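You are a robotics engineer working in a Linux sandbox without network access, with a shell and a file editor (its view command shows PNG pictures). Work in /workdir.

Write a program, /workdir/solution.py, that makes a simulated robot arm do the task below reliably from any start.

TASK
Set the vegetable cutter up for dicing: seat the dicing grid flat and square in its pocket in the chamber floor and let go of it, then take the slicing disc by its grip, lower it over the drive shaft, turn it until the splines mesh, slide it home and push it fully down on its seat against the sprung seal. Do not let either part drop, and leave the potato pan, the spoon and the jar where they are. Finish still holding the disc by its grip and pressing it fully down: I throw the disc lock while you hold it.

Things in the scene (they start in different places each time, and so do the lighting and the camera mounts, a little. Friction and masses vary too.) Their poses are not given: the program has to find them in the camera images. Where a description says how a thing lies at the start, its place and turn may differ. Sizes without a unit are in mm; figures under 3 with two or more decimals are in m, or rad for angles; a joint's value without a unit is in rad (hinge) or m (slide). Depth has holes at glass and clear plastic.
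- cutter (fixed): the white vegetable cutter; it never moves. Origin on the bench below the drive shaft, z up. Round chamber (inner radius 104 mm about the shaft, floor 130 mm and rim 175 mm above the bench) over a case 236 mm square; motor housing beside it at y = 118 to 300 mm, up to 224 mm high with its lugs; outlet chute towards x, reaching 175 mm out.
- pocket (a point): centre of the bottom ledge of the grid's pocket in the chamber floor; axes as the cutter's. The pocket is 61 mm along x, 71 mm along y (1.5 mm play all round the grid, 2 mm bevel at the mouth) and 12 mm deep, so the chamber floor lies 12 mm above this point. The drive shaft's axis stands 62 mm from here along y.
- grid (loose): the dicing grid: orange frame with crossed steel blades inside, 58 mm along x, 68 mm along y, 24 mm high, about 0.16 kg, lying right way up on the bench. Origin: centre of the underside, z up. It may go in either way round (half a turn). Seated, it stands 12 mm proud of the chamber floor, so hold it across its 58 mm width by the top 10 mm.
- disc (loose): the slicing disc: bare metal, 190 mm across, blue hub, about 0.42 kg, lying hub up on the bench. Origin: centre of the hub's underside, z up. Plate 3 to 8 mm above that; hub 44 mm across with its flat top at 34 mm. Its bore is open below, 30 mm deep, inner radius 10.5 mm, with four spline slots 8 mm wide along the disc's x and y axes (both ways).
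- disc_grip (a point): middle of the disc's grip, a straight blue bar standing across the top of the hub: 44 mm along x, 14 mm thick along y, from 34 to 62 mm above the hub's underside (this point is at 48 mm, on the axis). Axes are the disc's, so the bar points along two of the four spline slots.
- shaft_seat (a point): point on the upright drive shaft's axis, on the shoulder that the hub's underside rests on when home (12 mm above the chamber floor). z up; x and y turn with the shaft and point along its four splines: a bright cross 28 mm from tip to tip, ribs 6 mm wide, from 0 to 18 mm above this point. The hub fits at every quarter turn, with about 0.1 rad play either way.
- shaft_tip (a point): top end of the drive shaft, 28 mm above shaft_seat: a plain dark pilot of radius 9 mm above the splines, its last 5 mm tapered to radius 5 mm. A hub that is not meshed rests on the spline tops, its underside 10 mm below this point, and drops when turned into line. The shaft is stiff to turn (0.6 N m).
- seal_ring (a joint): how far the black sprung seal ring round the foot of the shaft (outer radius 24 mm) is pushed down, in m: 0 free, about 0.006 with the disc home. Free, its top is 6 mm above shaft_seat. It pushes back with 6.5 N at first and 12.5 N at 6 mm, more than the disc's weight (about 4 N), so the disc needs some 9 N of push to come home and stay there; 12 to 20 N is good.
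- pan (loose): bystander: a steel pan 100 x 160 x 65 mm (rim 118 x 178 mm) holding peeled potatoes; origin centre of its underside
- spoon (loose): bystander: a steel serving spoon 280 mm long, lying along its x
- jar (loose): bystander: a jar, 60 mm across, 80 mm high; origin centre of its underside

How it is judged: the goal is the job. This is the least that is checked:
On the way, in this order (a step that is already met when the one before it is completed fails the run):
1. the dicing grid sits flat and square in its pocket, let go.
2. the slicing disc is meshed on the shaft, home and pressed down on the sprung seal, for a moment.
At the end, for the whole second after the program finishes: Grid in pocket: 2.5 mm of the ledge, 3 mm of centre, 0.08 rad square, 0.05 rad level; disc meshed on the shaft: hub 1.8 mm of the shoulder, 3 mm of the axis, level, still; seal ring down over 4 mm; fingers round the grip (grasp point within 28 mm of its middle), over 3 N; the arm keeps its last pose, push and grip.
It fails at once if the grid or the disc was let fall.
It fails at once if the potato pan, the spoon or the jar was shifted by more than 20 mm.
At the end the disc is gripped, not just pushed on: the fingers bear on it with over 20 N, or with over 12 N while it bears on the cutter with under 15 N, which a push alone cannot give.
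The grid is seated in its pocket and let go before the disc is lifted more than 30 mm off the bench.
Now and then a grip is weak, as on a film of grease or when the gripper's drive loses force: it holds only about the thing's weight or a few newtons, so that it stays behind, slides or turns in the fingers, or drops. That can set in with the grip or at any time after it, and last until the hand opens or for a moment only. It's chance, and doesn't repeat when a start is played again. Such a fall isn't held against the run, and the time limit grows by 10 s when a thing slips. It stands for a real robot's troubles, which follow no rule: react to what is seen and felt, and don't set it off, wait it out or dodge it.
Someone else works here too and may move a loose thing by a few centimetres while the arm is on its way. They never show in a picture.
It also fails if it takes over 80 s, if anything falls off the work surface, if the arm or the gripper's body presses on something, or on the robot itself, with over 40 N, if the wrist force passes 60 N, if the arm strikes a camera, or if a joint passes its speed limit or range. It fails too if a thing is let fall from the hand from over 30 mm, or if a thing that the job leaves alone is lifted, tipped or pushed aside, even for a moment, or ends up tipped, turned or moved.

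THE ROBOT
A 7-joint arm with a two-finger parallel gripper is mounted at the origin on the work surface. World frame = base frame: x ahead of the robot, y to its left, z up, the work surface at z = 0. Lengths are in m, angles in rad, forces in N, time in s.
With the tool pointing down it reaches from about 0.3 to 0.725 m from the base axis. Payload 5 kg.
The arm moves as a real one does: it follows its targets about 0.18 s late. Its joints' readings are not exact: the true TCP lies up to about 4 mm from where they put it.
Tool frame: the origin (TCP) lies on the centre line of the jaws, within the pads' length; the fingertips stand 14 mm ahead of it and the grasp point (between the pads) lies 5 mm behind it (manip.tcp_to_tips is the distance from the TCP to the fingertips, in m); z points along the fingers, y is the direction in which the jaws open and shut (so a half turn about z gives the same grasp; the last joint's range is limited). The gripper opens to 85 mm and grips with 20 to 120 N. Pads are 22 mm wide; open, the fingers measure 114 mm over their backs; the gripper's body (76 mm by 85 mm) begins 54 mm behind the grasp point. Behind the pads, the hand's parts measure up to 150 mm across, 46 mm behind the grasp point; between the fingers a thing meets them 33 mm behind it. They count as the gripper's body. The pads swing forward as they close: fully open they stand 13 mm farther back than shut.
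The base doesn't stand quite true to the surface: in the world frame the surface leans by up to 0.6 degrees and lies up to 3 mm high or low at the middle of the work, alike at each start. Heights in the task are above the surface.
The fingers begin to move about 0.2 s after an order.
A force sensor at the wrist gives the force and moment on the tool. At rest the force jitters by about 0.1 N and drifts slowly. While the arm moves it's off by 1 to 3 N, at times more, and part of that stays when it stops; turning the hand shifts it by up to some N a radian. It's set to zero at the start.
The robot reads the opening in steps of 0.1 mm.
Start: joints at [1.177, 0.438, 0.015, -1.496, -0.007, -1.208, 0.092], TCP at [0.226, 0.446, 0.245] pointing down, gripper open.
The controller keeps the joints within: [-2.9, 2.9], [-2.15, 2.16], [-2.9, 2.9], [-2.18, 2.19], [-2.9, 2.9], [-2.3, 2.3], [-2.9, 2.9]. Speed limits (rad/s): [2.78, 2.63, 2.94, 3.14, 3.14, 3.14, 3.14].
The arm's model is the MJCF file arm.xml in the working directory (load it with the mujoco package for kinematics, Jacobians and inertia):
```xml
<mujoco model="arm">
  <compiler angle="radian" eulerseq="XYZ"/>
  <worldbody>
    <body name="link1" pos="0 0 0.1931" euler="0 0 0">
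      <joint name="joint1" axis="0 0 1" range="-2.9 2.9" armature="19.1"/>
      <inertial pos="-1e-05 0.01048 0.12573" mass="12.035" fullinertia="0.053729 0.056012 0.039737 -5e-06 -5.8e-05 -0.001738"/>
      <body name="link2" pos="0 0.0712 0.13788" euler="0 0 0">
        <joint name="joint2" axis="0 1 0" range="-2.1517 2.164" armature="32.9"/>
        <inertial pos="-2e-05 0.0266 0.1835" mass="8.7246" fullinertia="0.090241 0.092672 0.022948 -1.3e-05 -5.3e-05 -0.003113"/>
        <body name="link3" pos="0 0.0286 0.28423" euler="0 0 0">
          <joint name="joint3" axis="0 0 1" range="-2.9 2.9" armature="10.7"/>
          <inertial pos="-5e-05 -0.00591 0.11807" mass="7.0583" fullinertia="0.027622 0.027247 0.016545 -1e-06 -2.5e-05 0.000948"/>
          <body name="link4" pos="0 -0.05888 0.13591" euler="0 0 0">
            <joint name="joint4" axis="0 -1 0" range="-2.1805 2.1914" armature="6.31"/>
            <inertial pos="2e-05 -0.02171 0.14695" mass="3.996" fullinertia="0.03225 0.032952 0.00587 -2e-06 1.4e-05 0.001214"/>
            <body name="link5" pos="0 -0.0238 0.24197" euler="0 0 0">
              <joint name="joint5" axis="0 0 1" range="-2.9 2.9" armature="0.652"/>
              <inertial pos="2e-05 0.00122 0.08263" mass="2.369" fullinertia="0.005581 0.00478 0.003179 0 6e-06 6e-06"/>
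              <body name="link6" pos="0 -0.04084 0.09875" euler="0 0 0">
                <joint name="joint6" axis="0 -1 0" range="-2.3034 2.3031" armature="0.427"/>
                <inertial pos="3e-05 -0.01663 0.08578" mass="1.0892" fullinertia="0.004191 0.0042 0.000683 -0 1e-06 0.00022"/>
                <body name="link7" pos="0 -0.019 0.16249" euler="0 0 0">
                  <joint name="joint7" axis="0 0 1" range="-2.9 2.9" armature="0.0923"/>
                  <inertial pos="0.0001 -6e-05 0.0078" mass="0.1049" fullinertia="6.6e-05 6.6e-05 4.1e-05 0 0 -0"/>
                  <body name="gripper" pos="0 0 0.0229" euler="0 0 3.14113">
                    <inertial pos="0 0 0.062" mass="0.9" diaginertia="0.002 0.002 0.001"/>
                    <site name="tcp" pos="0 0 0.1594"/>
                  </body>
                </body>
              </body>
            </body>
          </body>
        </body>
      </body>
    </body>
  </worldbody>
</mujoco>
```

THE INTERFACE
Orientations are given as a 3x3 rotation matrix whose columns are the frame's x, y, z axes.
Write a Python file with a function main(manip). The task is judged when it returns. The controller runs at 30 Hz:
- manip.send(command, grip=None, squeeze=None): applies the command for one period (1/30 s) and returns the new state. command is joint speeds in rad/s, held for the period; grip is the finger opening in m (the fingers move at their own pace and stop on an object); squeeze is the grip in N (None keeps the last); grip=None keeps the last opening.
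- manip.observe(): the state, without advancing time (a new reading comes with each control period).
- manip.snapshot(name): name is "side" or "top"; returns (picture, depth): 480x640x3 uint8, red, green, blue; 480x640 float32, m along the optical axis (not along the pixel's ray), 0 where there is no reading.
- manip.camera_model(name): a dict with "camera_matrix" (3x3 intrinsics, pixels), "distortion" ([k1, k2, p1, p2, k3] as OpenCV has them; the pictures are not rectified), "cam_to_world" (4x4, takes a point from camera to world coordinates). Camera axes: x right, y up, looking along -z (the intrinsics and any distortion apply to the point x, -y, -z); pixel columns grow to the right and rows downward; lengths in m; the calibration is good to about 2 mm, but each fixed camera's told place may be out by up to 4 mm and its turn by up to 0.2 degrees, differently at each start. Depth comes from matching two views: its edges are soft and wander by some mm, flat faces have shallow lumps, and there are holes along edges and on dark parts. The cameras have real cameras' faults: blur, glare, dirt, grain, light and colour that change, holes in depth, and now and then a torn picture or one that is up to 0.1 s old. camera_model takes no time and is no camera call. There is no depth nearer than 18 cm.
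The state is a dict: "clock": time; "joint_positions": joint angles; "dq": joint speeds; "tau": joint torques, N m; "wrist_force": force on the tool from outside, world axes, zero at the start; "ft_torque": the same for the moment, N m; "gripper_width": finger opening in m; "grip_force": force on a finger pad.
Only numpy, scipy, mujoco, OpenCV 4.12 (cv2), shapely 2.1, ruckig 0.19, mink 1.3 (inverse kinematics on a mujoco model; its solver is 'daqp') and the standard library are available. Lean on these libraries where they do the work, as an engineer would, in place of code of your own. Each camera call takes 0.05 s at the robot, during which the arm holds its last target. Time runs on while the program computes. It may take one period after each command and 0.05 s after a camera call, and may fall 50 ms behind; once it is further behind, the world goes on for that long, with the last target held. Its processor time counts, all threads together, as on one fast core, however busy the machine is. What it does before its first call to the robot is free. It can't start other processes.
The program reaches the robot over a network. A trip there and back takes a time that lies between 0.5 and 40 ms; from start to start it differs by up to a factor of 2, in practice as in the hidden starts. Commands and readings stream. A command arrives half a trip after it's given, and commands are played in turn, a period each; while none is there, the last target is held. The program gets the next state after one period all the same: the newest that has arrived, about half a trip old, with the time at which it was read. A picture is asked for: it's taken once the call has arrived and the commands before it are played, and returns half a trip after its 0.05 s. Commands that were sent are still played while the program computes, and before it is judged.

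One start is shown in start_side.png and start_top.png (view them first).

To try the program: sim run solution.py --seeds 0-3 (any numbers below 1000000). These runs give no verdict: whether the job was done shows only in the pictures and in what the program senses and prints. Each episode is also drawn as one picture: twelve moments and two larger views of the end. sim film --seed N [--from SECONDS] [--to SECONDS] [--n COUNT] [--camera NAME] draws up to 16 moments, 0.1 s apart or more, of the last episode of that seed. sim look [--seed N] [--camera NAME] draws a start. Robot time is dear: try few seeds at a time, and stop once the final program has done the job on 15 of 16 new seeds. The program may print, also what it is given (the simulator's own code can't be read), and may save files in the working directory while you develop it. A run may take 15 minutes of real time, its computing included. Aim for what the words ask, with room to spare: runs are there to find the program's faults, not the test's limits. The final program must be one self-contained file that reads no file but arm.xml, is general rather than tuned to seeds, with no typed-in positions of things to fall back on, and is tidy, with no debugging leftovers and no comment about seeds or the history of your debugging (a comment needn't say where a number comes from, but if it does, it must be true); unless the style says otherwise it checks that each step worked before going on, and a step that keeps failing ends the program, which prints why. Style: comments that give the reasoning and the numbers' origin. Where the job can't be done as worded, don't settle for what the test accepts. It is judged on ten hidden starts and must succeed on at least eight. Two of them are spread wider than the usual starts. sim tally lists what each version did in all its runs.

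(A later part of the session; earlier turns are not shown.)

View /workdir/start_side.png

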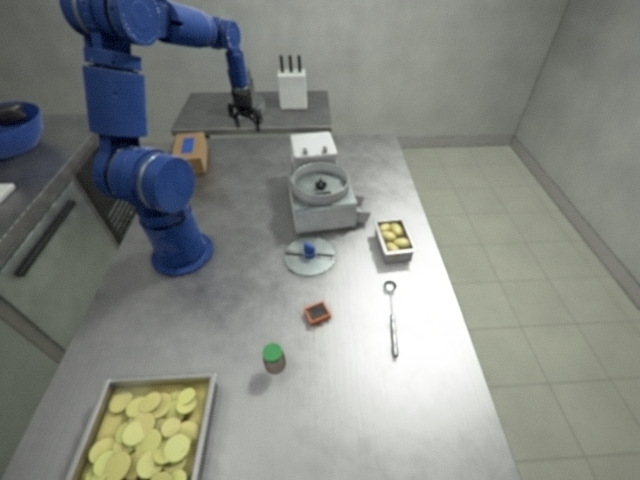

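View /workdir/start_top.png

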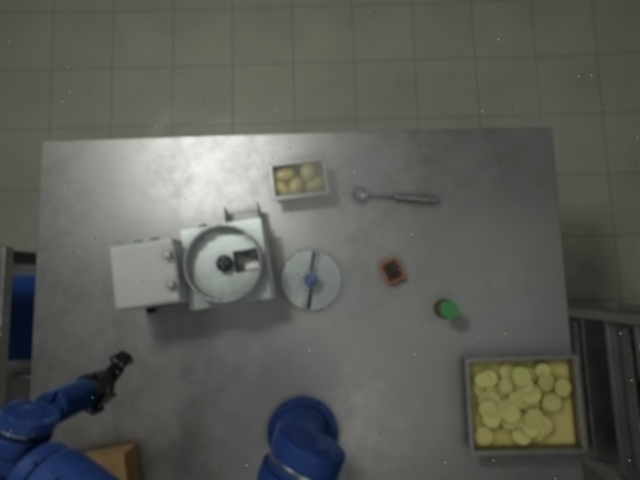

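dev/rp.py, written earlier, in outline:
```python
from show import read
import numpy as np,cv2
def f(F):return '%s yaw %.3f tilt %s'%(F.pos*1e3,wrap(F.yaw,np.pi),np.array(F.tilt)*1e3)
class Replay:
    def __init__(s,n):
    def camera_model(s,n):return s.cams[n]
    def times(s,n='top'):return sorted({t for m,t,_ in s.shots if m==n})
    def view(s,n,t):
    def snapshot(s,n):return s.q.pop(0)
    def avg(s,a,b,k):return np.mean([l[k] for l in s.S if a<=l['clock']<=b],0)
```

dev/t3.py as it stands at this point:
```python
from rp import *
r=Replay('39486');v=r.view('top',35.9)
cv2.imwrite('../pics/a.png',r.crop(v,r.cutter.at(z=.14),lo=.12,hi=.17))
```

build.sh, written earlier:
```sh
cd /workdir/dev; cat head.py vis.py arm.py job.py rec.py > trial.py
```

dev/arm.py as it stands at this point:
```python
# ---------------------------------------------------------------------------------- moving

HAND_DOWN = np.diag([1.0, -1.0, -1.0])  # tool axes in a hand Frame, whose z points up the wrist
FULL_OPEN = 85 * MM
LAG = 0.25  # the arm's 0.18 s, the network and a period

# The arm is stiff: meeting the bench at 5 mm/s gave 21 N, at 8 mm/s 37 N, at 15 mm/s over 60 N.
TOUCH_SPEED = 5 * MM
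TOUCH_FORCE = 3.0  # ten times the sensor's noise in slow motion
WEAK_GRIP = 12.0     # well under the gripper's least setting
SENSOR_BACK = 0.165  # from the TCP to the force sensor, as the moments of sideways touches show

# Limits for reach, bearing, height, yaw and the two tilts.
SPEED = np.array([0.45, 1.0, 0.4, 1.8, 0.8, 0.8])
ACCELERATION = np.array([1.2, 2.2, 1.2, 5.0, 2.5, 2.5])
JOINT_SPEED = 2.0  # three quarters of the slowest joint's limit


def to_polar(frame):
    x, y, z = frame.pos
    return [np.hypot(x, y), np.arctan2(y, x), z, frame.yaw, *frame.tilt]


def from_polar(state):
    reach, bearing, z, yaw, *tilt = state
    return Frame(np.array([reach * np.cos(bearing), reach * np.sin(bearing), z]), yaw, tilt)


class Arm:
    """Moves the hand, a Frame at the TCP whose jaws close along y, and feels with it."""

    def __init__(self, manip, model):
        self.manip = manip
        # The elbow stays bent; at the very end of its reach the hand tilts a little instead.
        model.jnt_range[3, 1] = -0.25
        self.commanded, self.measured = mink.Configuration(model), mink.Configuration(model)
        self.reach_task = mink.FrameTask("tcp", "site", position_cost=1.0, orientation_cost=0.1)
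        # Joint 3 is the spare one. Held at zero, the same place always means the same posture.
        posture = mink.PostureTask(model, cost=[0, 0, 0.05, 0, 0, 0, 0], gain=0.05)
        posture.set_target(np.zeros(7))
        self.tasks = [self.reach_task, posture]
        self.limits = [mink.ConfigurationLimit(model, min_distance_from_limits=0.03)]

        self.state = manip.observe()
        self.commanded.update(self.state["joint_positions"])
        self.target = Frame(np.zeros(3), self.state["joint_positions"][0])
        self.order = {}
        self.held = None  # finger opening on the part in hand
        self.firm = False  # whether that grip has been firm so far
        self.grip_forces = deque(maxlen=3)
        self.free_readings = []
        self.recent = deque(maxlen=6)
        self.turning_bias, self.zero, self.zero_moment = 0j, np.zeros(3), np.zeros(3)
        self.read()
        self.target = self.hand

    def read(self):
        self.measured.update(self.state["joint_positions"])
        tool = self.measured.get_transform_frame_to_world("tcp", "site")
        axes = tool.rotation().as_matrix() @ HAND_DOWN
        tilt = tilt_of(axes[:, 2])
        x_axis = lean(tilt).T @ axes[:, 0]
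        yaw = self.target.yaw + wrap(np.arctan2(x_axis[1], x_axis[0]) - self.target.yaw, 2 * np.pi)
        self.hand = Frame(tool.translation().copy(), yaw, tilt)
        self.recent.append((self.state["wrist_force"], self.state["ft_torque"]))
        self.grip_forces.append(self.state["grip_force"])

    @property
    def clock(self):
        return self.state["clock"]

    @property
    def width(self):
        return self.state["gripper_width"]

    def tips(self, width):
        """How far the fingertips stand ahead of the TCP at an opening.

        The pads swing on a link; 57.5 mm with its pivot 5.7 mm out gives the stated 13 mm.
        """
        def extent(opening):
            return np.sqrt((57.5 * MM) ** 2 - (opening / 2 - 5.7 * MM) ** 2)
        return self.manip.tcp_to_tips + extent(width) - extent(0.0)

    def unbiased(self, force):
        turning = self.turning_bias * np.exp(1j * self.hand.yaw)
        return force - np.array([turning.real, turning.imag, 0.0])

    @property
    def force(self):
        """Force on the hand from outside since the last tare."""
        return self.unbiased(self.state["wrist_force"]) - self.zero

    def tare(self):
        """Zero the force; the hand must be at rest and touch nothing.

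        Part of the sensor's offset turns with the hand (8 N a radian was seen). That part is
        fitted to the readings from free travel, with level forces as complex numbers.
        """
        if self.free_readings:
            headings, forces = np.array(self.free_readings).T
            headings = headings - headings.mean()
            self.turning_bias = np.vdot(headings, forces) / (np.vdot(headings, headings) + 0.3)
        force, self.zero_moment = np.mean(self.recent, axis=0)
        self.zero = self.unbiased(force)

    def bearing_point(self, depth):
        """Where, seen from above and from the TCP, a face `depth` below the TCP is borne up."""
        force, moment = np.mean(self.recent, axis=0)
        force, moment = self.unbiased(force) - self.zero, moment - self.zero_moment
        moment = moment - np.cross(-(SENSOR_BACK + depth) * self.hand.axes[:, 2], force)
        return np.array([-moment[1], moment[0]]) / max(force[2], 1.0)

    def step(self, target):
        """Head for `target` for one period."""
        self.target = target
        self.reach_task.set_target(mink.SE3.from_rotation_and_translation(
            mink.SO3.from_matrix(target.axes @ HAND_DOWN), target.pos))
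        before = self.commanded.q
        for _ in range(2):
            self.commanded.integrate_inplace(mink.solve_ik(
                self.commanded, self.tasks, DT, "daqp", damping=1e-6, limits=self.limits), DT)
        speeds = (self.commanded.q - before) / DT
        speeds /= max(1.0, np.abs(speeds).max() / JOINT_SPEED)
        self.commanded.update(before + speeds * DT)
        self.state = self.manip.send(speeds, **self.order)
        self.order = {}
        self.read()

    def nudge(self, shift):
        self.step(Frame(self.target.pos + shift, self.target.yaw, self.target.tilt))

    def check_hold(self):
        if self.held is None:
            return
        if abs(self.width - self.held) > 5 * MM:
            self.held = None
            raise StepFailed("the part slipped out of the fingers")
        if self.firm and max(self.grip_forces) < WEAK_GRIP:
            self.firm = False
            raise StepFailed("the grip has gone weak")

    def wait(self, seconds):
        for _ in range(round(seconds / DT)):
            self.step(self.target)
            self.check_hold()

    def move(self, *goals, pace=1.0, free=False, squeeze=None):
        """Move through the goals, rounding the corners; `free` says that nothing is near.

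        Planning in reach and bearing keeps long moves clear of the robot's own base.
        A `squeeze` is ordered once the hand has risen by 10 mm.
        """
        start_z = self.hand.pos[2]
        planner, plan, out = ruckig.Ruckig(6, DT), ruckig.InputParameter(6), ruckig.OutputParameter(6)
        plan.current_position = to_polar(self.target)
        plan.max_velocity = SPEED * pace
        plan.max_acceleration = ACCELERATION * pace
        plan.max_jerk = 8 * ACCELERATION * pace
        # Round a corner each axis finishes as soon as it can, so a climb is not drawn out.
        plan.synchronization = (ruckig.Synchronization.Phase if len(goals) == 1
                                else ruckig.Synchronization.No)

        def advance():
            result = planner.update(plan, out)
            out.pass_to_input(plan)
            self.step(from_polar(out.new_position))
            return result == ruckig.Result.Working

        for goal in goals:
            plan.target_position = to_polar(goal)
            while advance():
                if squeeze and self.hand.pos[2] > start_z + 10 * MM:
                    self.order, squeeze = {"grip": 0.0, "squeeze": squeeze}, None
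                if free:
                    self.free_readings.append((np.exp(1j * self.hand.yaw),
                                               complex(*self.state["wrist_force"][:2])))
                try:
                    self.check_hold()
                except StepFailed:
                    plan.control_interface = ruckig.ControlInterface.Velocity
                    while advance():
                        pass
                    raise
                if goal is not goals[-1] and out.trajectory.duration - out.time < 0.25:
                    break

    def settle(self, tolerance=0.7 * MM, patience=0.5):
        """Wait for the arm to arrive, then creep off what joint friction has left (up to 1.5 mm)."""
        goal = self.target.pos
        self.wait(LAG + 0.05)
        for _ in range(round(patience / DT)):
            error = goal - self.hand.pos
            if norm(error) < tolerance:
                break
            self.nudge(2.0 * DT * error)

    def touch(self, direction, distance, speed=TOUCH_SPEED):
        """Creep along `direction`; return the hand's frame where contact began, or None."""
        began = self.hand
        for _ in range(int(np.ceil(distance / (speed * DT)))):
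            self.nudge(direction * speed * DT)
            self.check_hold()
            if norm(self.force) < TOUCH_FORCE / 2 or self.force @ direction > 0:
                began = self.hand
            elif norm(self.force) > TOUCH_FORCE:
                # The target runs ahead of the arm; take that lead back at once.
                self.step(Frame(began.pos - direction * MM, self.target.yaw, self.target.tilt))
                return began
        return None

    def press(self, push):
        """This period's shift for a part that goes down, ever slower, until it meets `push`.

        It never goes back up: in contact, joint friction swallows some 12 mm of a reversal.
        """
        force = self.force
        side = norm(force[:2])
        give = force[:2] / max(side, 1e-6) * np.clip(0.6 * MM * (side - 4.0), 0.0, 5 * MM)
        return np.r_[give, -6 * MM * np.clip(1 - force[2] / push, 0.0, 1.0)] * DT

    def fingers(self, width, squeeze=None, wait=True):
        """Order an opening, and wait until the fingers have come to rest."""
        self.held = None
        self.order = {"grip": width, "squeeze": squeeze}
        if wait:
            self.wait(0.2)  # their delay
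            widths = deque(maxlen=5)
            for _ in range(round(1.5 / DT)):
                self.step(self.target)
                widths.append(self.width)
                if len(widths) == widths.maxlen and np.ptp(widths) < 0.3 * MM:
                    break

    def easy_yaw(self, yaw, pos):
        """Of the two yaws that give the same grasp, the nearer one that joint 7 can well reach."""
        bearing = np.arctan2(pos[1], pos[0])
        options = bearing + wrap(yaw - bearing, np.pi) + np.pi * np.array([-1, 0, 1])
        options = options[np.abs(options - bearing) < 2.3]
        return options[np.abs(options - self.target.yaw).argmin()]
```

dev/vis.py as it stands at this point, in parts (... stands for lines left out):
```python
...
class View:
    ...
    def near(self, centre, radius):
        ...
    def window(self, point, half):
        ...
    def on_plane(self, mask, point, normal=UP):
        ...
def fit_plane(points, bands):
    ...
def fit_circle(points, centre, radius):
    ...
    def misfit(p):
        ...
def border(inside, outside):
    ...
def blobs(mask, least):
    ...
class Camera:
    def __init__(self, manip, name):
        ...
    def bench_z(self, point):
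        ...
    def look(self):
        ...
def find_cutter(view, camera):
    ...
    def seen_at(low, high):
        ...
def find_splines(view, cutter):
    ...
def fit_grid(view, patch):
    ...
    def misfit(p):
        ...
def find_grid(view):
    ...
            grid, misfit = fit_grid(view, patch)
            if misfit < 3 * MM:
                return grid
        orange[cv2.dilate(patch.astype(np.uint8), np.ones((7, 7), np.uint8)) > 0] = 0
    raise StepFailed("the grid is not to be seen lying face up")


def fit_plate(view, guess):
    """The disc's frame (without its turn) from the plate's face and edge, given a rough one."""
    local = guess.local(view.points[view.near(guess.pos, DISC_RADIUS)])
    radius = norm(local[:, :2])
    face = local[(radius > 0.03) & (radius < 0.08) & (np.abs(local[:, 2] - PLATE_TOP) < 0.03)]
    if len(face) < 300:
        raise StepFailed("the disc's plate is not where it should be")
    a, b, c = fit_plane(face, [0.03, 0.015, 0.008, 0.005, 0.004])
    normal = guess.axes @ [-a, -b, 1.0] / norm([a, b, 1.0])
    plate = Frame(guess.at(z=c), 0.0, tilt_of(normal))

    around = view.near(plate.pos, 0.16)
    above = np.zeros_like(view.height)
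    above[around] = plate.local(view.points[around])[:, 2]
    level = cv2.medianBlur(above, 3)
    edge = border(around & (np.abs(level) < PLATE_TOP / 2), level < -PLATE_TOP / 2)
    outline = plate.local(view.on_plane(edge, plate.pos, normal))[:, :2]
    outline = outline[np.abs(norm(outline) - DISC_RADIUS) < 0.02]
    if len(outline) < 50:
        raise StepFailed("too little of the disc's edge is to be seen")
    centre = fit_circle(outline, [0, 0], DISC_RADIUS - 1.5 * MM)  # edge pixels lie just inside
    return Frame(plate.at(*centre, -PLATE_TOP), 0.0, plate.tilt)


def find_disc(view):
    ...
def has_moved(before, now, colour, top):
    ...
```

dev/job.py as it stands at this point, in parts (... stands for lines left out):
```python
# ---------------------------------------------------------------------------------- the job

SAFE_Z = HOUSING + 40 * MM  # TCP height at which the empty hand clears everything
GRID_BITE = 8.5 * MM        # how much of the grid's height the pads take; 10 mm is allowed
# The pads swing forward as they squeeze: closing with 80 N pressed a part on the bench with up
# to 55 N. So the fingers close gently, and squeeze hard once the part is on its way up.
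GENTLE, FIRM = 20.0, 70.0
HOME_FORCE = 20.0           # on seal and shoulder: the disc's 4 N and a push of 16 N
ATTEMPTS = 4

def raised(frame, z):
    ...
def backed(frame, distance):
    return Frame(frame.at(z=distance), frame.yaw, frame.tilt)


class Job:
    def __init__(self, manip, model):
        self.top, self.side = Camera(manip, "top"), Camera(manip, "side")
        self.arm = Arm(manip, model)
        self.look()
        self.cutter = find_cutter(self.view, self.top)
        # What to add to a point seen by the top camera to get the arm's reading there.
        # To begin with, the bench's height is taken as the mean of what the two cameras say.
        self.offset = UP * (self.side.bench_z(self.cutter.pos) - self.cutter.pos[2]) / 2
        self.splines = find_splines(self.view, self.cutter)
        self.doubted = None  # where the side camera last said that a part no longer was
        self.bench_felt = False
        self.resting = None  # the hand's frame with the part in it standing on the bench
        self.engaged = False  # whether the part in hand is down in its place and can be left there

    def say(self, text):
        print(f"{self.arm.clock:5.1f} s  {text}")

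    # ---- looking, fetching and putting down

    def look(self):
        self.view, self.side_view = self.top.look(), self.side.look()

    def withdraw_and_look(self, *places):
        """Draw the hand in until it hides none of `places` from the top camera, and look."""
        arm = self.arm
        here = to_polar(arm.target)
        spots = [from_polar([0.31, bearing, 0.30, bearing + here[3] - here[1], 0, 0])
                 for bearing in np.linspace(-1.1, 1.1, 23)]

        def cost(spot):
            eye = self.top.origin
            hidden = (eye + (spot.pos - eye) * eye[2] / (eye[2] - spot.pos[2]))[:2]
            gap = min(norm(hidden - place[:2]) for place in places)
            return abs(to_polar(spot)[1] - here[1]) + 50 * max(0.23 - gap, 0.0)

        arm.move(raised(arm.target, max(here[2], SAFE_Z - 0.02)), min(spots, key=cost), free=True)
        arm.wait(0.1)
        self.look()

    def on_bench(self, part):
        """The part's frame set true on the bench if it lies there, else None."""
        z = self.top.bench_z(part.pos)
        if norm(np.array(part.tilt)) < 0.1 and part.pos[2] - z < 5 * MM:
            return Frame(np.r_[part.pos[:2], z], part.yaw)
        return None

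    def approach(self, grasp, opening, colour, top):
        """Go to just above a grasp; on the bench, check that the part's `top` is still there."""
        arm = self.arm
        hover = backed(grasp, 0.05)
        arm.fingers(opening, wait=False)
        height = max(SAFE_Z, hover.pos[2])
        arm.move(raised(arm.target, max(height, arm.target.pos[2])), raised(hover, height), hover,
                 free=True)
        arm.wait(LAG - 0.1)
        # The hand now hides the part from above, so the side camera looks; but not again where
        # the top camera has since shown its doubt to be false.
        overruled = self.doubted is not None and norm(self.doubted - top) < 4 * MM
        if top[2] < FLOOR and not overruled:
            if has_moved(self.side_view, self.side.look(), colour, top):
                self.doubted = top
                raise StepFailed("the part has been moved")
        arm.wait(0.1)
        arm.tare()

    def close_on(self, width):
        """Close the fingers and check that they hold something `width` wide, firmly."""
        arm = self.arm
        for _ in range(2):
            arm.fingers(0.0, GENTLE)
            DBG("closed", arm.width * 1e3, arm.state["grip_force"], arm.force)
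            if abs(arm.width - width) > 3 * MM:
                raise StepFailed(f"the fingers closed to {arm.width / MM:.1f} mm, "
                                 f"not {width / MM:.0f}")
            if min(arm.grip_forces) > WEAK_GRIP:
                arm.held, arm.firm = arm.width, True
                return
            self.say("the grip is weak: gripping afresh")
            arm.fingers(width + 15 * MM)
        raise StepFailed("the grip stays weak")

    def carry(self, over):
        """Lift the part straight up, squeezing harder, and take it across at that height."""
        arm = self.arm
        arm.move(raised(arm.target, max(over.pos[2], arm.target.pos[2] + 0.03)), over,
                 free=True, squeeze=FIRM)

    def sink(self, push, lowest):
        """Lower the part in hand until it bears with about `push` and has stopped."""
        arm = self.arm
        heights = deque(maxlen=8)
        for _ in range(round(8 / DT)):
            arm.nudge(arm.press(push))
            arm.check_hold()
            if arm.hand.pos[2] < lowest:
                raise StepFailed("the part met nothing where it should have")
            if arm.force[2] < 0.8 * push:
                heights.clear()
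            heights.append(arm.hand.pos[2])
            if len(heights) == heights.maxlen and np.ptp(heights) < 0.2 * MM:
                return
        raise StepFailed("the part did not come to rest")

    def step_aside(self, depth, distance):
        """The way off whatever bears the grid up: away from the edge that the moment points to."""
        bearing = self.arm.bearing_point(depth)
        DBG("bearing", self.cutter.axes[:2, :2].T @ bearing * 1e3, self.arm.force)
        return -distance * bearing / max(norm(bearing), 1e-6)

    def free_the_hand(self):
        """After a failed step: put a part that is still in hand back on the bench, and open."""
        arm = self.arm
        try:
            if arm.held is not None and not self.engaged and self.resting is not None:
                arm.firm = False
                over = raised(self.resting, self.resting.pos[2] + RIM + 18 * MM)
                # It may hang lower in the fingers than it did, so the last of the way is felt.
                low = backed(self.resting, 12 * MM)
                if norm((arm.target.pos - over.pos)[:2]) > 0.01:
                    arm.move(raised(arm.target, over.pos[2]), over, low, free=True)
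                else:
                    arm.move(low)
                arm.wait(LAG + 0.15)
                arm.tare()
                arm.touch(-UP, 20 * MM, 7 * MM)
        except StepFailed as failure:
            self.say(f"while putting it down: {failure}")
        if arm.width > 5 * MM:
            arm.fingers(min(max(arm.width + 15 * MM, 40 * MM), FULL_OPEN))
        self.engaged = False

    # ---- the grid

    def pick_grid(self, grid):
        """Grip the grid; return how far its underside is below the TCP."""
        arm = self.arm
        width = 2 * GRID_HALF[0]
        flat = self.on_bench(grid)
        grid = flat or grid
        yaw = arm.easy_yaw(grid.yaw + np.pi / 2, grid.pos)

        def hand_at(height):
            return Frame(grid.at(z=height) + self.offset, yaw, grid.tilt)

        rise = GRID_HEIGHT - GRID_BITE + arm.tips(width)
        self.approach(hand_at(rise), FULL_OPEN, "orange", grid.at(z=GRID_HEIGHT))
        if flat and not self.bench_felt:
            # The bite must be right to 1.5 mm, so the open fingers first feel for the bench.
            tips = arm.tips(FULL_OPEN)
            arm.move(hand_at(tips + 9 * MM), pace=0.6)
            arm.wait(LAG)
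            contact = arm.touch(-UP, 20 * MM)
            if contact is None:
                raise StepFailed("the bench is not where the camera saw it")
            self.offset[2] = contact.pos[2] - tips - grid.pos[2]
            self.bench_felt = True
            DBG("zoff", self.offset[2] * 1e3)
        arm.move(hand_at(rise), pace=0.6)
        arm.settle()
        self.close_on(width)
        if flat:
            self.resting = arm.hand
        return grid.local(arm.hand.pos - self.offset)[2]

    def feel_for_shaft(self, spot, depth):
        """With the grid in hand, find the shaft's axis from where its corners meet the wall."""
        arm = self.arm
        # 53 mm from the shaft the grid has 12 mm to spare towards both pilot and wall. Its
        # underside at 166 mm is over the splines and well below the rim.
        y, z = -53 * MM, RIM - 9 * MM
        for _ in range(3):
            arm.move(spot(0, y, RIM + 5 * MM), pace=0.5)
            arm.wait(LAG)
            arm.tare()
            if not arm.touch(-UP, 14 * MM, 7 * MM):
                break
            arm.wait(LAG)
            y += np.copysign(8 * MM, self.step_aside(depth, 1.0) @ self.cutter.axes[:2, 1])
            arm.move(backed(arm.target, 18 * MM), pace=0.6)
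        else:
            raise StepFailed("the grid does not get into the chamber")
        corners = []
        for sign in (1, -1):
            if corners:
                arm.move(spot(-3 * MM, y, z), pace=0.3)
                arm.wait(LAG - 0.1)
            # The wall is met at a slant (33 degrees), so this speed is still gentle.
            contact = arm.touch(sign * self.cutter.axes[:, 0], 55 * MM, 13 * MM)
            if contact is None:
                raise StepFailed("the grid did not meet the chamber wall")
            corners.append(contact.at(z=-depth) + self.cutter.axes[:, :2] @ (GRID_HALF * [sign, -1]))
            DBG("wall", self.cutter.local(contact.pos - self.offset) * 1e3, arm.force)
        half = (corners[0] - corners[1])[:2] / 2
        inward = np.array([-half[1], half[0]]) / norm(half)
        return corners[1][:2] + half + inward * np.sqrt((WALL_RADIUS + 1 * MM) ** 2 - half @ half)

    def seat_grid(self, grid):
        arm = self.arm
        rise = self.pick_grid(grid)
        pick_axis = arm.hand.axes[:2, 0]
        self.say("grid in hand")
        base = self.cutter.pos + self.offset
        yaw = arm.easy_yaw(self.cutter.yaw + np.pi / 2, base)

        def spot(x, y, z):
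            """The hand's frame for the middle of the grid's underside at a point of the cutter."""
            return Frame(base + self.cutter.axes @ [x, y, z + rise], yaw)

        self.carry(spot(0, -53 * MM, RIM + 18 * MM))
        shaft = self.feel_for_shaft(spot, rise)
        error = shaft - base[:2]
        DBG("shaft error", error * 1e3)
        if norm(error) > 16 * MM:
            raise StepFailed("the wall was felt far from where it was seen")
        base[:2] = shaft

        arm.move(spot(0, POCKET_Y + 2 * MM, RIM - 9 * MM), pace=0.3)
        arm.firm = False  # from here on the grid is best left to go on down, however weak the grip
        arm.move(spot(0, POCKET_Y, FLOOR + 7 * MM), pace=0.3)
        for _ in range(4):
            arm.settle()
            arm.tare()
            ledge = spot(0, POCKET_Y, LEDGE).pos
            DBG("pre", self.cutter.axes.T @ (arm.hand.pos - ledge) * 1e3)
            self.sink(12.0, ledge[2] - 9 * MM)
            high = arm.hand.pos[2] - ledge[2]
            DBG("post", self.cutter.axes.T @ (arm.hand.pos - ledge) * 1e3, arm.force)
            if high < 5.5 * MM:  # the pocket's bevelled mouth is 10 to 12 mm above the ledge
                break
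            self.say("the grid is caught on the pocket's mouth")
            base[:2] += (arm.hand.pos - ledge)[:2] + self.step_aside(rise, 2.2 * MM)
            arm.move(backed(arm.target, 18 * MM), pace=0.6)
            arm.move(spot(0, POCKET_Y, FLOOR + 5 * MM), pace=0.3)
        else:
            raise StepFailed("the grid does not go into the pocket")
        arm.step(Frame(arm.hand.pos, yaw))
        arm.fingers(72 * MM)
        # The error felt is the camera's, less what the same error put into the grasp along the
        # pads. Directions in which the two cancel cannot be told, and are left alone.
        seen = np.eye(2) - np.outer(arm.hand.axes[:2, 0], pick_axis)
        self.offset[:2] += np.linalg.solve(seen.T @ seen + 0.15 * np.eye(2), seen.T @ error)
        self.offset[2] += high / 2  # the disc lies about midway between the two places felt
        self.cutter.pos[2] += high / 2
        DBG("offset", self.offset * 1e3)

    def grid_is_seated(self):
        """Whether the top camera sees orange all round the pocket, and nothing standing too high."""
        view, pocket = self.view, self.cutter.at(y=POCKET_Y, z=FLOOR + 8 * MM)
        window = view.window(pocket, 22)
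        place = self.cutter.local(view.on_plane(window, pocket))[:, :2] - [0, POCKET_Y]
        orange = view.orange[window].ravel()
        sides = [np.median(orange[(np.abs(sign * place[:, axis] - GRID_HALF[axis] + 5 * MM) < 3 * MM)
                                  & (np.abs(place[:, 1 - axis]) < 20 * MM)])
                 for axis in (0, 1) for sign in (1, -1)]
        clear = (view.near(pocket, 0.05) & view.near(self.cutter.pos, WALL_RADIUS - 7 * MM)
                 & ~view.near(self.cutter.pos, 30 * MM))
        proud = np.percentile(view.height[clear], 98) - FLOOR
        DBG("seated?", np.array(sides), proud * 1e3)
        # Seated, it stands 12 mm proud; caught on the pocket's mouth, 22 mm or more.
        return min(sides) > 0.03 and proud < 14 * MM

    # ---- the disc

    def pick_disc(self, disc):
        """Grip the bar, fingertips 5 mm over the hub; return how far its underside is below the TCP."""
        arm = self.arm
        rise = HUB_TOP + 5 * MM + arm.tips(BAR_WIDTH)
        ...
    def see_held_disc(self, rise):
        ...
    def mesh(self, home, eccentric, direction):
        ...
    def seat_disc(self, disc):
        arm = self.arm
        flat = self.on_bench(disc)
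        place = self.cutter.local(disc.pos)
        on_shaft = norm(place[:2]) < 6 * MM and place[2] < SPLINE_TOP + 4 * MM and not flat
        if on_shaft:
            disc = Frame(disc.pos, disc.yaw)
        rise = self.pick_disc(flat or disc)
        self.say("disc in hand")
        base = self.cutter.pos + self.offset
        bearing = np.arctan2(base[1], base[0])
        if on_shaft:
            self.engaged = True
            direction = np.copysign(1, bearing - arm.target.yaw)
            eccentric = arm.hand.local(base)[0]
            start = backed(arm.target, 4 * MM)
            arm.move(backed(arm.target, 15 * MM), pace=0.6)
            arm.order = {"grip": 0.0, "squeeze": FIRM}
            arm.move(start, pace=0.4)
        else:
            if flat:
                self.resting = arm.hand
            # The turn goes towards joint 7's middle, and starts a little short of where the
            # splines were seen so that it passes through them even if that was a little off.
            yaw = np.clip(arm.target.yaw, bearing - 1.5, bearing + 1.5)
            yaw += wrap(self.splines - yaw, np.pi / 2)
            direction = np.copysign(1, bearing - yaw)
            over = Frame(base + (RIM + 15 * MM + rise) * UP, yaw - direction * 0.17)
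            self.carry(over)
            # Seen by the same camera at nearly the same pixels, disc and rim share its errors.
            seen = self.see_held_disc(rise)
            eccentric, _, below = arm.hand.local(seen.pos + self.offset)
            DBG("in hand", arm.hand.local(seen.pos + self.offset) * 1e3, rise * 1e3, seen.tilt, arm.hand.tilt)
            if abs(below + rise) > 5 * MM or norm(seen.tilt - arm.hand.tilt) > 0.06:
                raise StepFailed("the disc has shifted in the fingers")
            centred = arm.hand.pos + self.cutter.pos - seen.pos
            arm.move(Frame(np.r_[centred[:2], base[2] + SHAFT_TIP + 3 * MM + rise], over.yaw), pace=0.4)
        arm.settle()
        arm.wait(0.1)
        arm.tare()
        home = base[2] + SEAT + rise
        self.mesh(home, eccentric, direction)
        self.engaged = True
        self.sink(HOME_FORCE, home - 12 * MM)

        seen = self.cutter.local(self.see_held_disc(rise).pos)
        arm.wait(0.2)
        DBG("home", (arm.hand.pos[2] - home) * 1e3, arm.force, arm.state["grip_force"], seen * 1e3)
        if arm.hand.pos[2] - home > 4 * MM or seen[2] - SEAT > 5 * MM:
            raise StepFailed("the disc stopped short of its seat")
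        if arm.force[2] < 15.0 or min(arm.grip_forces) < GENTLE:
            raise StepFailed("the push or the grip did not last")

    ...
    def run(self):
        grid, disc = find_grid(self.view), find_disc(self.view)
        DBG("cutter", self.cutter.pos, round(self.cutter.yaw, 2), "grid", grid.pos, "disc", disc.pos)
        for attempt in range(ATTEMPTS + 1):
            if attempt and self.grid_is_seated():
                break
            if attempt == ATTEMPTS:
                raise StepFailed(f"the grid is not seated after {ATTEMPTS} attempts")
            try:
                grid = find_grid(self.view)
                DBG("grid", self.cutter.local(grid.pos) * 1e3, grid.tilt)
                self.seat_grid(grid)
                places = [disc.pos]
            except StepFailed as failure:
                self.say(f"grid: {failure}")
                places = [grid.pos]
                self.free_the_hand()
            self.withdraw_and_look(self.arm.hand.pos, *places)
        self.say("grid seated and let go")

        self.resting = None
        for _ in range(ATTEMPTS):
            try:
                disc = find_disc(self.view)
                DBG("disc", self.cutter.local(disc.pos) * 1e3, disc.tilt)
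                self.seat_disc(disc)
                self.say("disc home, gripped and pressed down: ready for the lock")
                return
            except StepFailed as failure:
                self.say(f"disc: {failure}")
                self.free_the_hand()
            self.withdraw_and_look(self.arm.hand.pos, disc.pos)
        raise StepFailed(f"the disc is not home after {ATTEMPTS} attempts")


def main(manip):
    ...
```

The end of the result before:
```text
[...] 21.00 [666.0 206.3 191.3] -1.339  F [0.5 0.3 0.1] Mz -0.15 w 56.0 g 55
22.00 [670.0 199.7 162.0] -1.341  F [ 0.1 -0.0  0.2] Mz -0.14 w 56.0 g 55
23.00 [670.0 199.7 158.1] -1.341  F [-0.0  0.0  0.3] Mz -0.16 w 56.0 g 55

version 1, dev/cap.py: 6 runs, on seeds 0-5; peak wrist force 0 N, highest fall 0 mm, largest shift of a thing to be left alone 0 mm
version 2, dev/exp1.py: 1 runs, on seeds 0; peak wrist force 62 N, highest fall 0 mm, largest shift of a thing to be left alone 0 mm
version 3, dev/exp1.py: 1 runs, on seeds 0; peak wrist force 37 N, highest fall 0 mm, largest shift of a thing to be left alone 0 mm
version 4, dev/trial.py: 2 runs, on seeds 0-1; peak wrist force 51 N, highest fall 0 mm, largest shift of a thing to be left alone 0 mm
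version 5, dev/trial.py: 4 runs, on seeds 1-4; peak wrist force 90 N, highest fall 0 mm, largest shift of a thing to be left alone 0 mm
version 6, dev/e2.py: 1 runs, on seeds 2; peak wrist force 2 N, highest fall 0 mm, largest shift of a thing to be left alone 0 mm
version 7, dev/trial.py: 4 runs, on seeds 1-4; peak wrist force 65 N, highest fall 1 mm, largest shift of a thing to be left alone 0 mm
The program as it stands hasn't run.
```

```bash
cd /workdir/dev; cat > ed.py <<'E'
def sub(s,a,b):
    assert s.count(a)==1,(s.count(a),a);return s.replace(a,b)
def between(s,a,b,new):
    i=s.index(a);j=s.index(b,i) if b else len(s);return s[:i]+new+s[j:]
E
python - <<'E'
from ed import *
s=open('arm.py').read()
s=sub(s,"once the hand has risen by 10 mm","as soon as the hand has begun to rise")
s=sub(s,"start_z + 10 * MM","start_z + 0.4 * MM")
open('arm.py','w').write(s)

s=open('vis.py').read()
s=sub(s,"def fit_plate(",'''def grid_is_seated(view, cutter):
    """Whether there is orange all round the pocket, and no end of the frame standing too high."""
    pocket = cutter.at(y=POCKET_Y, z=FLOOR + 8 * MM)
    window = view.window(pocket, 24)
    x, y, _ = Frame(pocket, cutter.yaw).local(view.on_plane(window, pocket)).T
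    orange, height = view.orange[window].ravel(), view.height[window].ravel()
    sides = [np.median(orange[(np.abs(across - half + 5 * MM) < 3 * MM) & (np.abs(along) < 0.02)])
             for across, along, half in ((x, y, GRID_HALF[0]), (-x, y, GRID_HALF[0]),
                                         (y, x, GRID_HALF[1]), (-y, x, GRID_HALF[1]))]
    # Only the long sides are clear of the soft edges of the rim and of the seal ring.
    floor = np.nanmedian(height[(np.abs(np.abs(x) - 0.045) < 8 * MM) & (np.abs(y - 0.015) < 0.015)])
    ends = [np.nanpercentile(height[(np.abs(across - GRID_HALF[0]) < 6 * MM)
                                    & (np.abs(y - end) < 10 * MM)], 85) - floor
            for across in (x, -x) for end in (-12 * MM, 22 * MM)]
    DBG("seated?", np.array(sides), np.array(ends) * 1e3, floor * 1e3)
    # The thin frame reads some 6 mm low: 6 mm proud if seated, 16 mm if caught on the mouth.
    return min(sides) > 0.03 and max(ends) < 12 * MM


def fit_plate(''')
open('vis.py','w').write(s)

s=open('job.py').read()
s=between(s,"    def grid_is_seated","    # ---- the disc","")
s=sub(s,"self.grid_is_seated()","grid_is_seated(self.view, self.cutter)")
s=sub(s,"GRID_BITE = 8.5 * MM ","GRID_BITE = 9.5 * MM ")
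s=sub(s,"""        shaft = self.feel_for_shaft""","""        DBG("carried", arm.width * 1e3, arm.state["grip_force"])
        shaft = self.feel_for_shaft""")
s=sub(s,"over = Frame(base + (RIM + 15 * MM + rise) * UP, yaw - direction * 0.17)","""# High enough to clear the rim even if the bar slides down to the very fingertips.
            over = Frame(base + (RIM + 35 * MM + rise) * UP, yaw - direction * 0.17)""")
s=between(s,"            eccentric, _, below =","        arm.settle()\n        arm.wait(0.1)",'''            in_hand = arm.hand.local(seen.pos + self.offset)
            DBG("in hand", in_hand * 1e3, rise * 1e3, seen.tilt, arm.hand.tilt, arm.width * 1e3, arm.state["grip_force"])
            eccentric = in_hand[0]
            if -in_hand[2] - rise > 3 * MM:
                rise = -in_hand[2]
                self.say("the disc has slid down in the fingers")
            if norm(seen.tilt - arm.hand.tilt) > 0.06:
                raise StepFailed("the disc has tipped in the fingers")
            tip = base + (SHAFT_TIP + 3 * MM) * UP
            arm.move(Frame(tip - over.axes @ [*in_hand[:2], -rise], over.yaw), pace=0.4)
''')
s=sub(s,"""        self.engaged = True
        self.sink(HOME""","""        self.engaged = True
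        if rise > BAR_TOP:  # the fingertips are no longer over the bar's upper half
            raise StepFailed("the grip has become too shallow to press with")
        self.sink(HOME""")
s=sub(s,"""                over = raised(self.resting, self.resting.pos[2] + RIM + 18 * MM)
""","""                over = raised(self.resting, self.resting.pos[2] + RIM + 30 * MM)
""")
s=sub(s,"low = backed(self.resting, 12 * MM)","low = backed(self.resting, 15 * MM if arm.held > 2 * BAR_WIDTH else 30 * MM)")
s=sub(s,"arm.touch(-UP, 20 * MM, 7 * MM)","arm.touch(-UP, 35 * MM, 8 * MM)")
open('job.py','w').write(s)
E
cat > t3.py <<'E'
from rp import *
import rp
rp.DBG=print
for n,t in(('4b2fc',40.4),('39486',35.9),('3332f',28.6),('868a6',25.8),('62a50',26)):
    r=Replay(n);v=r.view('top',t);print(grid_is_seated(v,r.cutter))
E
python t3.py; sh build.sh; cd ..; sim run dev/trial.py --seeds 1,2,3,5,6,7
```

```text
seated? [0.2 0.2 0.2 0.2] [3.6 3.4 5.1 7.1] 130.35304
True
seated? [0.1 0.2 0.1 0.1] [6.2 7.4 3.5 6.7] 129.07
True
seated? [0.2 0.2 0.3 0.1] [3.9 5.9 3.5 4.7] 130.04723
True
seated? [0.3 0.3 0.2 0.2] [10.1  7.1  6.6  5.0] 130.40424
True
seated? [0.2 0.2 0.2 0.1] [6.5 8.7 3.4 5.0] 129.69597
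True
seed 1: ran (45.77 s, 0.24 s of it while the program computed)
  peaks (forces smoothed over 0.04 s; joint_speed as a share of its limit): {'wrist_N': 33.55, 'joint_speed': 0.63}
  printed:
    log 868a6
         [0.0] cutter [ 0.66  0.27 -0.  ] 0.23 grid [ 0.43  0.01 -0.  ] disc [ 0.36 -0.25 -0.  ]
         [0.0] grid [-279.24 -197.05   -2.37] [0.02 0.02]
         [3.3] match 1.0 0.0
         [6.3] zoff 0.7888116048575233
         [8.1] closed 57.465999999999994 19.330799281597137 [-1.21  1.49 21.08]
      8.1 s  grid in hand
         [10.0] carried 55.696 78.47747683525085
         [15.7] wall [ 33.61 -53.14 188.85] [-3.81  2.35 -0.63]
         [19.3] wall [-34.5  -52.94 191.12] [2.38 4.03 0.26]
         [19.3] shaft error [ 0.68 -3.17]
         [21.3] pre [ 0.31  0.31 19.44]
         [25.3] post [ 0.69 -0.79 -0.79] [-5.09 -0.47 17.98]
         [25.8] offset [-0.16 -3.37  0.4 ]
         [27.8] seated? [0.25 0.28 0.25 0.21] [8.77 8.5  6.78 4.08] 130.69138
     27.8 s  grid seated and let go
         [27.8] disc [-406.84 -429.68    0.13] [-0.01 -0.02]
         [30.5] match 1.0 0.0
         [32.3] closed 13.569999999999999 22.497721910476685 [ 0.1  -0.29 11.5 ]
     32.3 s  disc in hand
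         [34.9] in hand [  0.46   2.49 -50.64] 53.72940963274468 [ 0.02 -0.01] [ 0.   -0.01] 12.508000000000001 74.03727293014526
     40.9 s  splines meshed after turning 0.10 rad
         [44.5] home -2.2569606241999995 [-2.3   3.29 21.9 ] 77.1991753578186 [  1.66  -0.63 142.83]
     44.5 s  disc home, gripped and pressed down: ready for the lock
seed 2: ran (70.9 s, 0.33 s of it while the program computed)
  peaks (forces smoothed over 0.04 s; joint_speed as a share of its limit): {'wrist_N': 32.77, 'joint_speed': 0.63}; upsets: ['grid was moved 19 mm at 3.0 s']
  printed:
    log 4b2fc
         [0.0] cutter [ 0.46  0.18 -0.  ] 0.06 grid [ 0.53 -0.07 -0.  ] disc [ 0.58 -0.26  0.  ]
         [0.0] grid [  54.81 -258.73    0.47] [-0.03 -0.03]
         [3.6] match 0.98 5.385164807134504
      3.6 s  grid: the part has been moved
         [5.9] seated? [-0.07 -0.06 -0.07 -0.03] [-1.02 -3.27 -1.14 -1.17] 130.95253
         [5.9] grid [  71.11 -268.25    1.16] [-0.01 -0.03]
         [8.2] match 1.0 0.0
         [11.9] zoff -0.7595773671581398
         [13.2] closed 57.583999999999996 19.60224598646164 [-1.34  2.23  8.35]
     13.2 s  grid in hand
     13.9 s  grid: the grip has gone weak
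     14.1 s  while putting it down: the part slipped out of the fingers
         [15.8] seated? [-0.06 -0.05 -0.05 -0.02] [-2.64 -1.63 -0.69 -1.59] 130.74626
         [15.8] grid [  71.08 -265.37    1.1 ] [ 0.   -0.01]
         [18.1] match 1.0 0.0
         [20.0] closed 57.81999999999999 18.0790838599205 [-1.64  2.78 22.86]
     20.0 s  grid in hand
         [21.7] carried 55.696 77.96120524406433
         [27.3] wall [ 33.57 -53.21 190.67] [-4.49  4.16  0.17]
         [32.1] wall [-49.62 -52.54 190.56] [ 2.97  3.7  -0.43]
         [32.1] shaft error [-7.02 -9.61]
         [34.3] pre [ 0.34 -0.46 19.32]
         [35.8] post [ 0.52 -0.14 12.9 ] [-2.74  2.33 16.19]
     35.8 s  the grid is caught on the pocket's mouth
         [35.8] bearing [  0.04 -23.82] [-2.74  2.33 16.19]
         [37.4] pre [ 0.11  0.65 17.17]
         [40.4] post [ 0.55 -1.04  1.63] [-5.25 -1.23 22.73]
         [41.0] offset [-7.54 -4.64  0.05]
         [42.4] seated? [0.19 0.22 0.26 0.21] [2.55 3.44 2.27 7.26] 130.68822
     42.4 s  grid seated and let go
         [42.4] disc [  93.58 -452.07    3.77] [-0.   -0.01]
         [45.1] match 1.0 0.0
         [47.0] closed 13.687999999999999 19.49305683374405 [-1.73  0.76 10.58]
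     47.0 s  disc in hand
         [49.4] in hand [ -2.55  -1.62 -53.02] 53.166528802032204 [ 0.   -0.01] [-0.  0.] 12.39 73.87017130851746
     59.6 s  disc: the splines did not mesh in more than a quarter turn
         [61.4] disc [ -0.12   0.83 147.2 ] [-0.02 -0.01]
         [64.6] closed 14.632 18.894601148038106 [-8.28  5.16  5.09]
     64.6 s  disc in hand
     66.7 s  splines meshed after turning 0.00 rad
         [69.6] home 2.483913927064374 [-6.4  10.91 21.44] 71.94929972465616 [  0.69   0.76 143.65]
     69.6 s  disc home, gripped and pressed down: ready for the lock
seed 3: ran (50.15 s, 0.31 s of it while the program computed)
  peaks (forces smoothed over 0.04 s; joint_speed as a share of its limit): {'wrist_N': 26.25, 'joint_speed': 0.63}; upsets: ['grid was moved 25 mm at 2.9 s']
  printed:
    log 39486
         [0.0] cutter [0.52 0.29 0.  ] 0.03 grid [ 0.48 -0.48  0.01] disc [ 0.55 -0.12  0.  ]
         [0.0] grid [ -58.83 -768.58    7.84] [-0.04 -0.04]
         [4.1] match 0.97 7.810249675906654
      4.1 s  grid: the part has been moved
         [6.7] seated? [-0.07 -0.01 -0.08 -0.01] [ 0.26 -0.34 -1.58 -5.04] 129.41295
         [6.7] grid [ -70.48 -746.94    7.01] [-0.02 -0.03]
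         [9.2] match 0.99 0.0
         [13.1] zoff -6.225422380216727
         [14.5] closed 57.348 21.556322872638702 [ 0.15  0.09 -1.23]
     14.5 s  grid in hand
         [17.0] carried 55.696 78.727365732193
         [22.0] wall [ 26.13 -52.65 191.12] [-3.76  4.16  0.49]
         [25.3] wall [-30.98 -52.98 191.14] [2.85 3.43 0.34]
         [25.3] shaft error [-2.69  0.95]
         [27.2] pre [ 0.47 -0.06 19.4 ]
         [30.5] post [0.14 0.08 2.78] [-6.29 -3.61 15.73]
         [31.0] offset [-2.18  0.   -4.84]
         [32.7] seated? [0.07 0.14 0.11 0.08] [6.75 7.88 4.16 5.86] 129.20686
     32.7 s  grid seated and let go
         [32.7] disc [  21.74 -406.64    2.3 ] [-0.01 -0.  ]
         [35.2] match 0.99 0.0
         [37.0] closed 13.569999999999999 21.538601517677307 [-0.16 -0.11 10.63]
     37.0 s  disc in hand
         [39.3] in hand [  0.42  -3.03 -54.28] 53.34361246448668 [ 0.01 -0.02] [ 0. -0.] 12.39 74.1079580783844
     45.3 s  splines meshed after turning 0.19 rad
         [48.8] home -0.542644226933009 [-5.    6.78 23.41] 77.5240409374237 [  0.64  -1.09 140.98]
     48.8 s  disc home, gripped and pressed down: ready for the lock
seed 5: ran (46.2 s, 0.26 s of it while the program computed)
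  peaks (forces smoothed over 0.04 s; joint_speed as a share of its limit): {'wrist_N': 22.46, 'joint_speed': 0.63}
  printed:
    log 2362d
         [0.0] cutter [0.53 0.28 0.  ] -0.15 grid [ 0.51 -0.42  0.01] disc [ 0.4  -0.16  0.  ]
         [0.0] grid [  83.59 -695.6     5.69] [-0.02 -0.03]
         [4.0] match 1.0 0.0
         [8.7] zoff -5.568263735077583
         [10.0] closed 57.348 20.952608585357666 [-1.04  0.22  2.92]
     10.0 s  grid in hand
         [12.4] carried 55.696 78.87138247489929
         [17.3] wall [ 24.16 -52.26 191.05] [-3.76  5.26  0.83]
         [20.4] wall [-28.52 -52.61 191.11] [4.36 2.46 0.4 ]
         [20.4] shaft error [-1.99  3.17]
         [22.4] pre [ 0.37 -0.33 19.21]
         [26.1] post [0.14 0.13 0.78] [-2.64 -6.8  15.16]
         [26.6] offset [-2.23  0.37 -5.18]
         [28.3] seated? [0.11 0.09 0.12 0.11] [4.98 6.87 3.29 5.72] 129.46617
     28.3 s  grid seated and let go
         [28.3] disc [ -65.02 -459.08    1.16] [-0.02 -0.02]
         [31.0] match 0.99 0.0
         [32.8] closed 13.687999999999999 19.392115473747253 [-0.1   0.21  7.34]
     32.8 s  disc in hand
         [35.3] in hand [  0.05  -1.72 -53.57] 53.60577481174217 [ 0.01 -0.  ] [ 0. -0.] 12.508000000000001 73.80985379219055
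     41.5 s  splines meshed after turning 0.26 rad
         [44.9] home -1.162948311015155 [-7.36  9.05 23.09] 77.22638726234436 [  1.12   0.03 141.72]
     44.9 s  disc home, gripped and pressed down: ready for the lock
seed 6: stopped at 38.19 s: the force at the wrist passed 60 N (38.19 s, 0.34 s of it while the program computed)
  peaks (forces smoothed over 0.04 s; joint_speed as a share of its limit): {'wrist_N': 60.05, 'joint_speed': 0.41}
  printed:
    log 59c31
         [0.0] cutter [ 0.56  0.23 -0.  ] -0.09 grid [ 0.48 -0.1  -0.  ] disc [ 0.42 -0.29  0.  ]
         [0.0] grid [ -44.24 -332.49    1.15] [-0.02 -0.01]
         [3.6] match 1.0 0.0
         [7.4] zoff -0.7560230589661052
         [8.9] closed 57.465999999999994 19.728859663009644 [-1.79 -0.36  8.65]
      8.9 s  grid in hand
         [10.9] carried 55.577999999999996 78.56223106384277
         [15.4] wall [ 20.7  -53.16 191.38] [-3.68  5.36  0.26]
         [18.0] wall [-22.29 -53.08 191.34] [ 3.48  3.36 -0.05]
         [18.0] shaft error [-0.25  4.98]
         [19.8] pre [ 0.42  0.03 19.53]
         [23.2] post [0.52 0.07 1.51] [-3.77 -0.13 17.01]
         [23.7] offset [-0.9  4.  -0. ]
         [25.4] seated? [0.14 0.19 0.19 0.16] [6.26 9.19 4.89 4.31] 129.25813
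     25.4 s  grid seated and let go
         [25.4] disc [ -97.17 -530.12    3.27] [-0.02 -0.  ]
         [28.1] match 1.0 0.0
         [29.8] closed 13.569999999999999 23.168618381023407 [-1.36  0.08 10.89]
     29.8 s  disc in hand
         [32.4] in hand [  2.57   3.61 -55.23] 53.43472558312807 [-0.01 -0.01] [ 0. -0.] 12.39 74.13368582725525
seed 7: ran (58.35 s, 0.27 s of it while the program computed)
  peaks (forces smoothed over 0.04 s; joint_speed as a share of its limit): {'wrist_N': 17.63, 'joint_speed': 0.63}
  printed:
    log 7cd50
         [0.0] cutter [ 0.56  0.32 -0.  ] -0.17 grid [ 0.59 -0.2   0.  ] disc [ 0.38 -0.43  0.  ]
         [0.0] grid [ 120.41 -507.71    3.85] [-0.03  0.02]
         [3.6] match 1.0 0.0
         [7.7] zoff -2.603349181889379
         [9.1] closed 57.465999999999994 20.42134791612625 [-1.2  -0.33  5.09]
      9.1 s  grid in hand
         [11.1] carried 55.696 78.75586867332458
         [16.6] wall [ 31.87 -52.24 191.11] [-2.97  4.75  0.34]
         [20.0] wall [-32.17 -53.15 191.27] [3.53 2.71 0.11]
         [20.0] shaft error [-0.99 -1.06]
         [22.0] pre [ 0.45 -0.24 19.39]
         [25.5] post [0.26 0.5  1.4 ] [-4.71 -4.19 12.93]
         [26.0] offset [-0.78  0.1  -1.91]
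         [27.8] seated? [0.17 0.21 0.28 0.12] [6.2  5.85 5.21 6.64] 129.92595
     27.8 s  grid seated and let go
         [27.8] disc [ -40.82 -770.44    3.19] [-0.01 -0.01]
         [30.8] match 0.99 0.0
         [32.6] closed 13.569999999999999 22.55830317735672 [0.02 0.4  9.13]
     32.6 s  disc in hand
     33.5 s  disc: the part slipped out of the fingers
         [34.8] disc [ -43.5  -771.18    3.24] [-0.01 -0.01]
         [37.0] match 1.0 0.0
         [38.8] closed 13.569999999999999 23.024056255817413 [-1.31  0.86  9.74]
     38.8 s  disc in hand
     39.8 s  disc: the grip has gone weak
     39.9 s  while putting it down: the part slipped out of the fingers
         [41.2] disc [ -43.54 -770.78    3.41] [-0.01 -0.01]
         [43.4] match 1.0 0.0
         [45.2] closed 13.569999999999999 22.79268980026245 [-2.79 -1.78 14.07]
     45.2 s  disc in hand
         [48.2] in hand [  0.65  -3.37 -53.76] 53.26091325036537 [ 0.02 -0.01] [ 0. -0.] 12.39 74.21668410301208
     54.0 s  splines meshed after turning 0.16 rad
         [57.0] home -0.6096054423554986 [-4.51  3.26 20.74] 77.20416069030762 [  1.48  -0.52 141.46]
     57.0 s  disc home, gripped and pressed down: ready for the lock
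seed 1 drawn, picture: /workdir/pics/film_25_1.png
seed 2 drawn, picture: /workdir/pics/film_25_2.png
seed 3 drawn, picture: /workdir/pics/film_25_3.png
seed 5 drawn, picture: /workdir/pics/film_25_5.png
seed 6 drawn, picture: /workdir/pics/film_25_6.png
seed 7 drawn, picture: /workdir/pics/film_25_7.png
6 run
```

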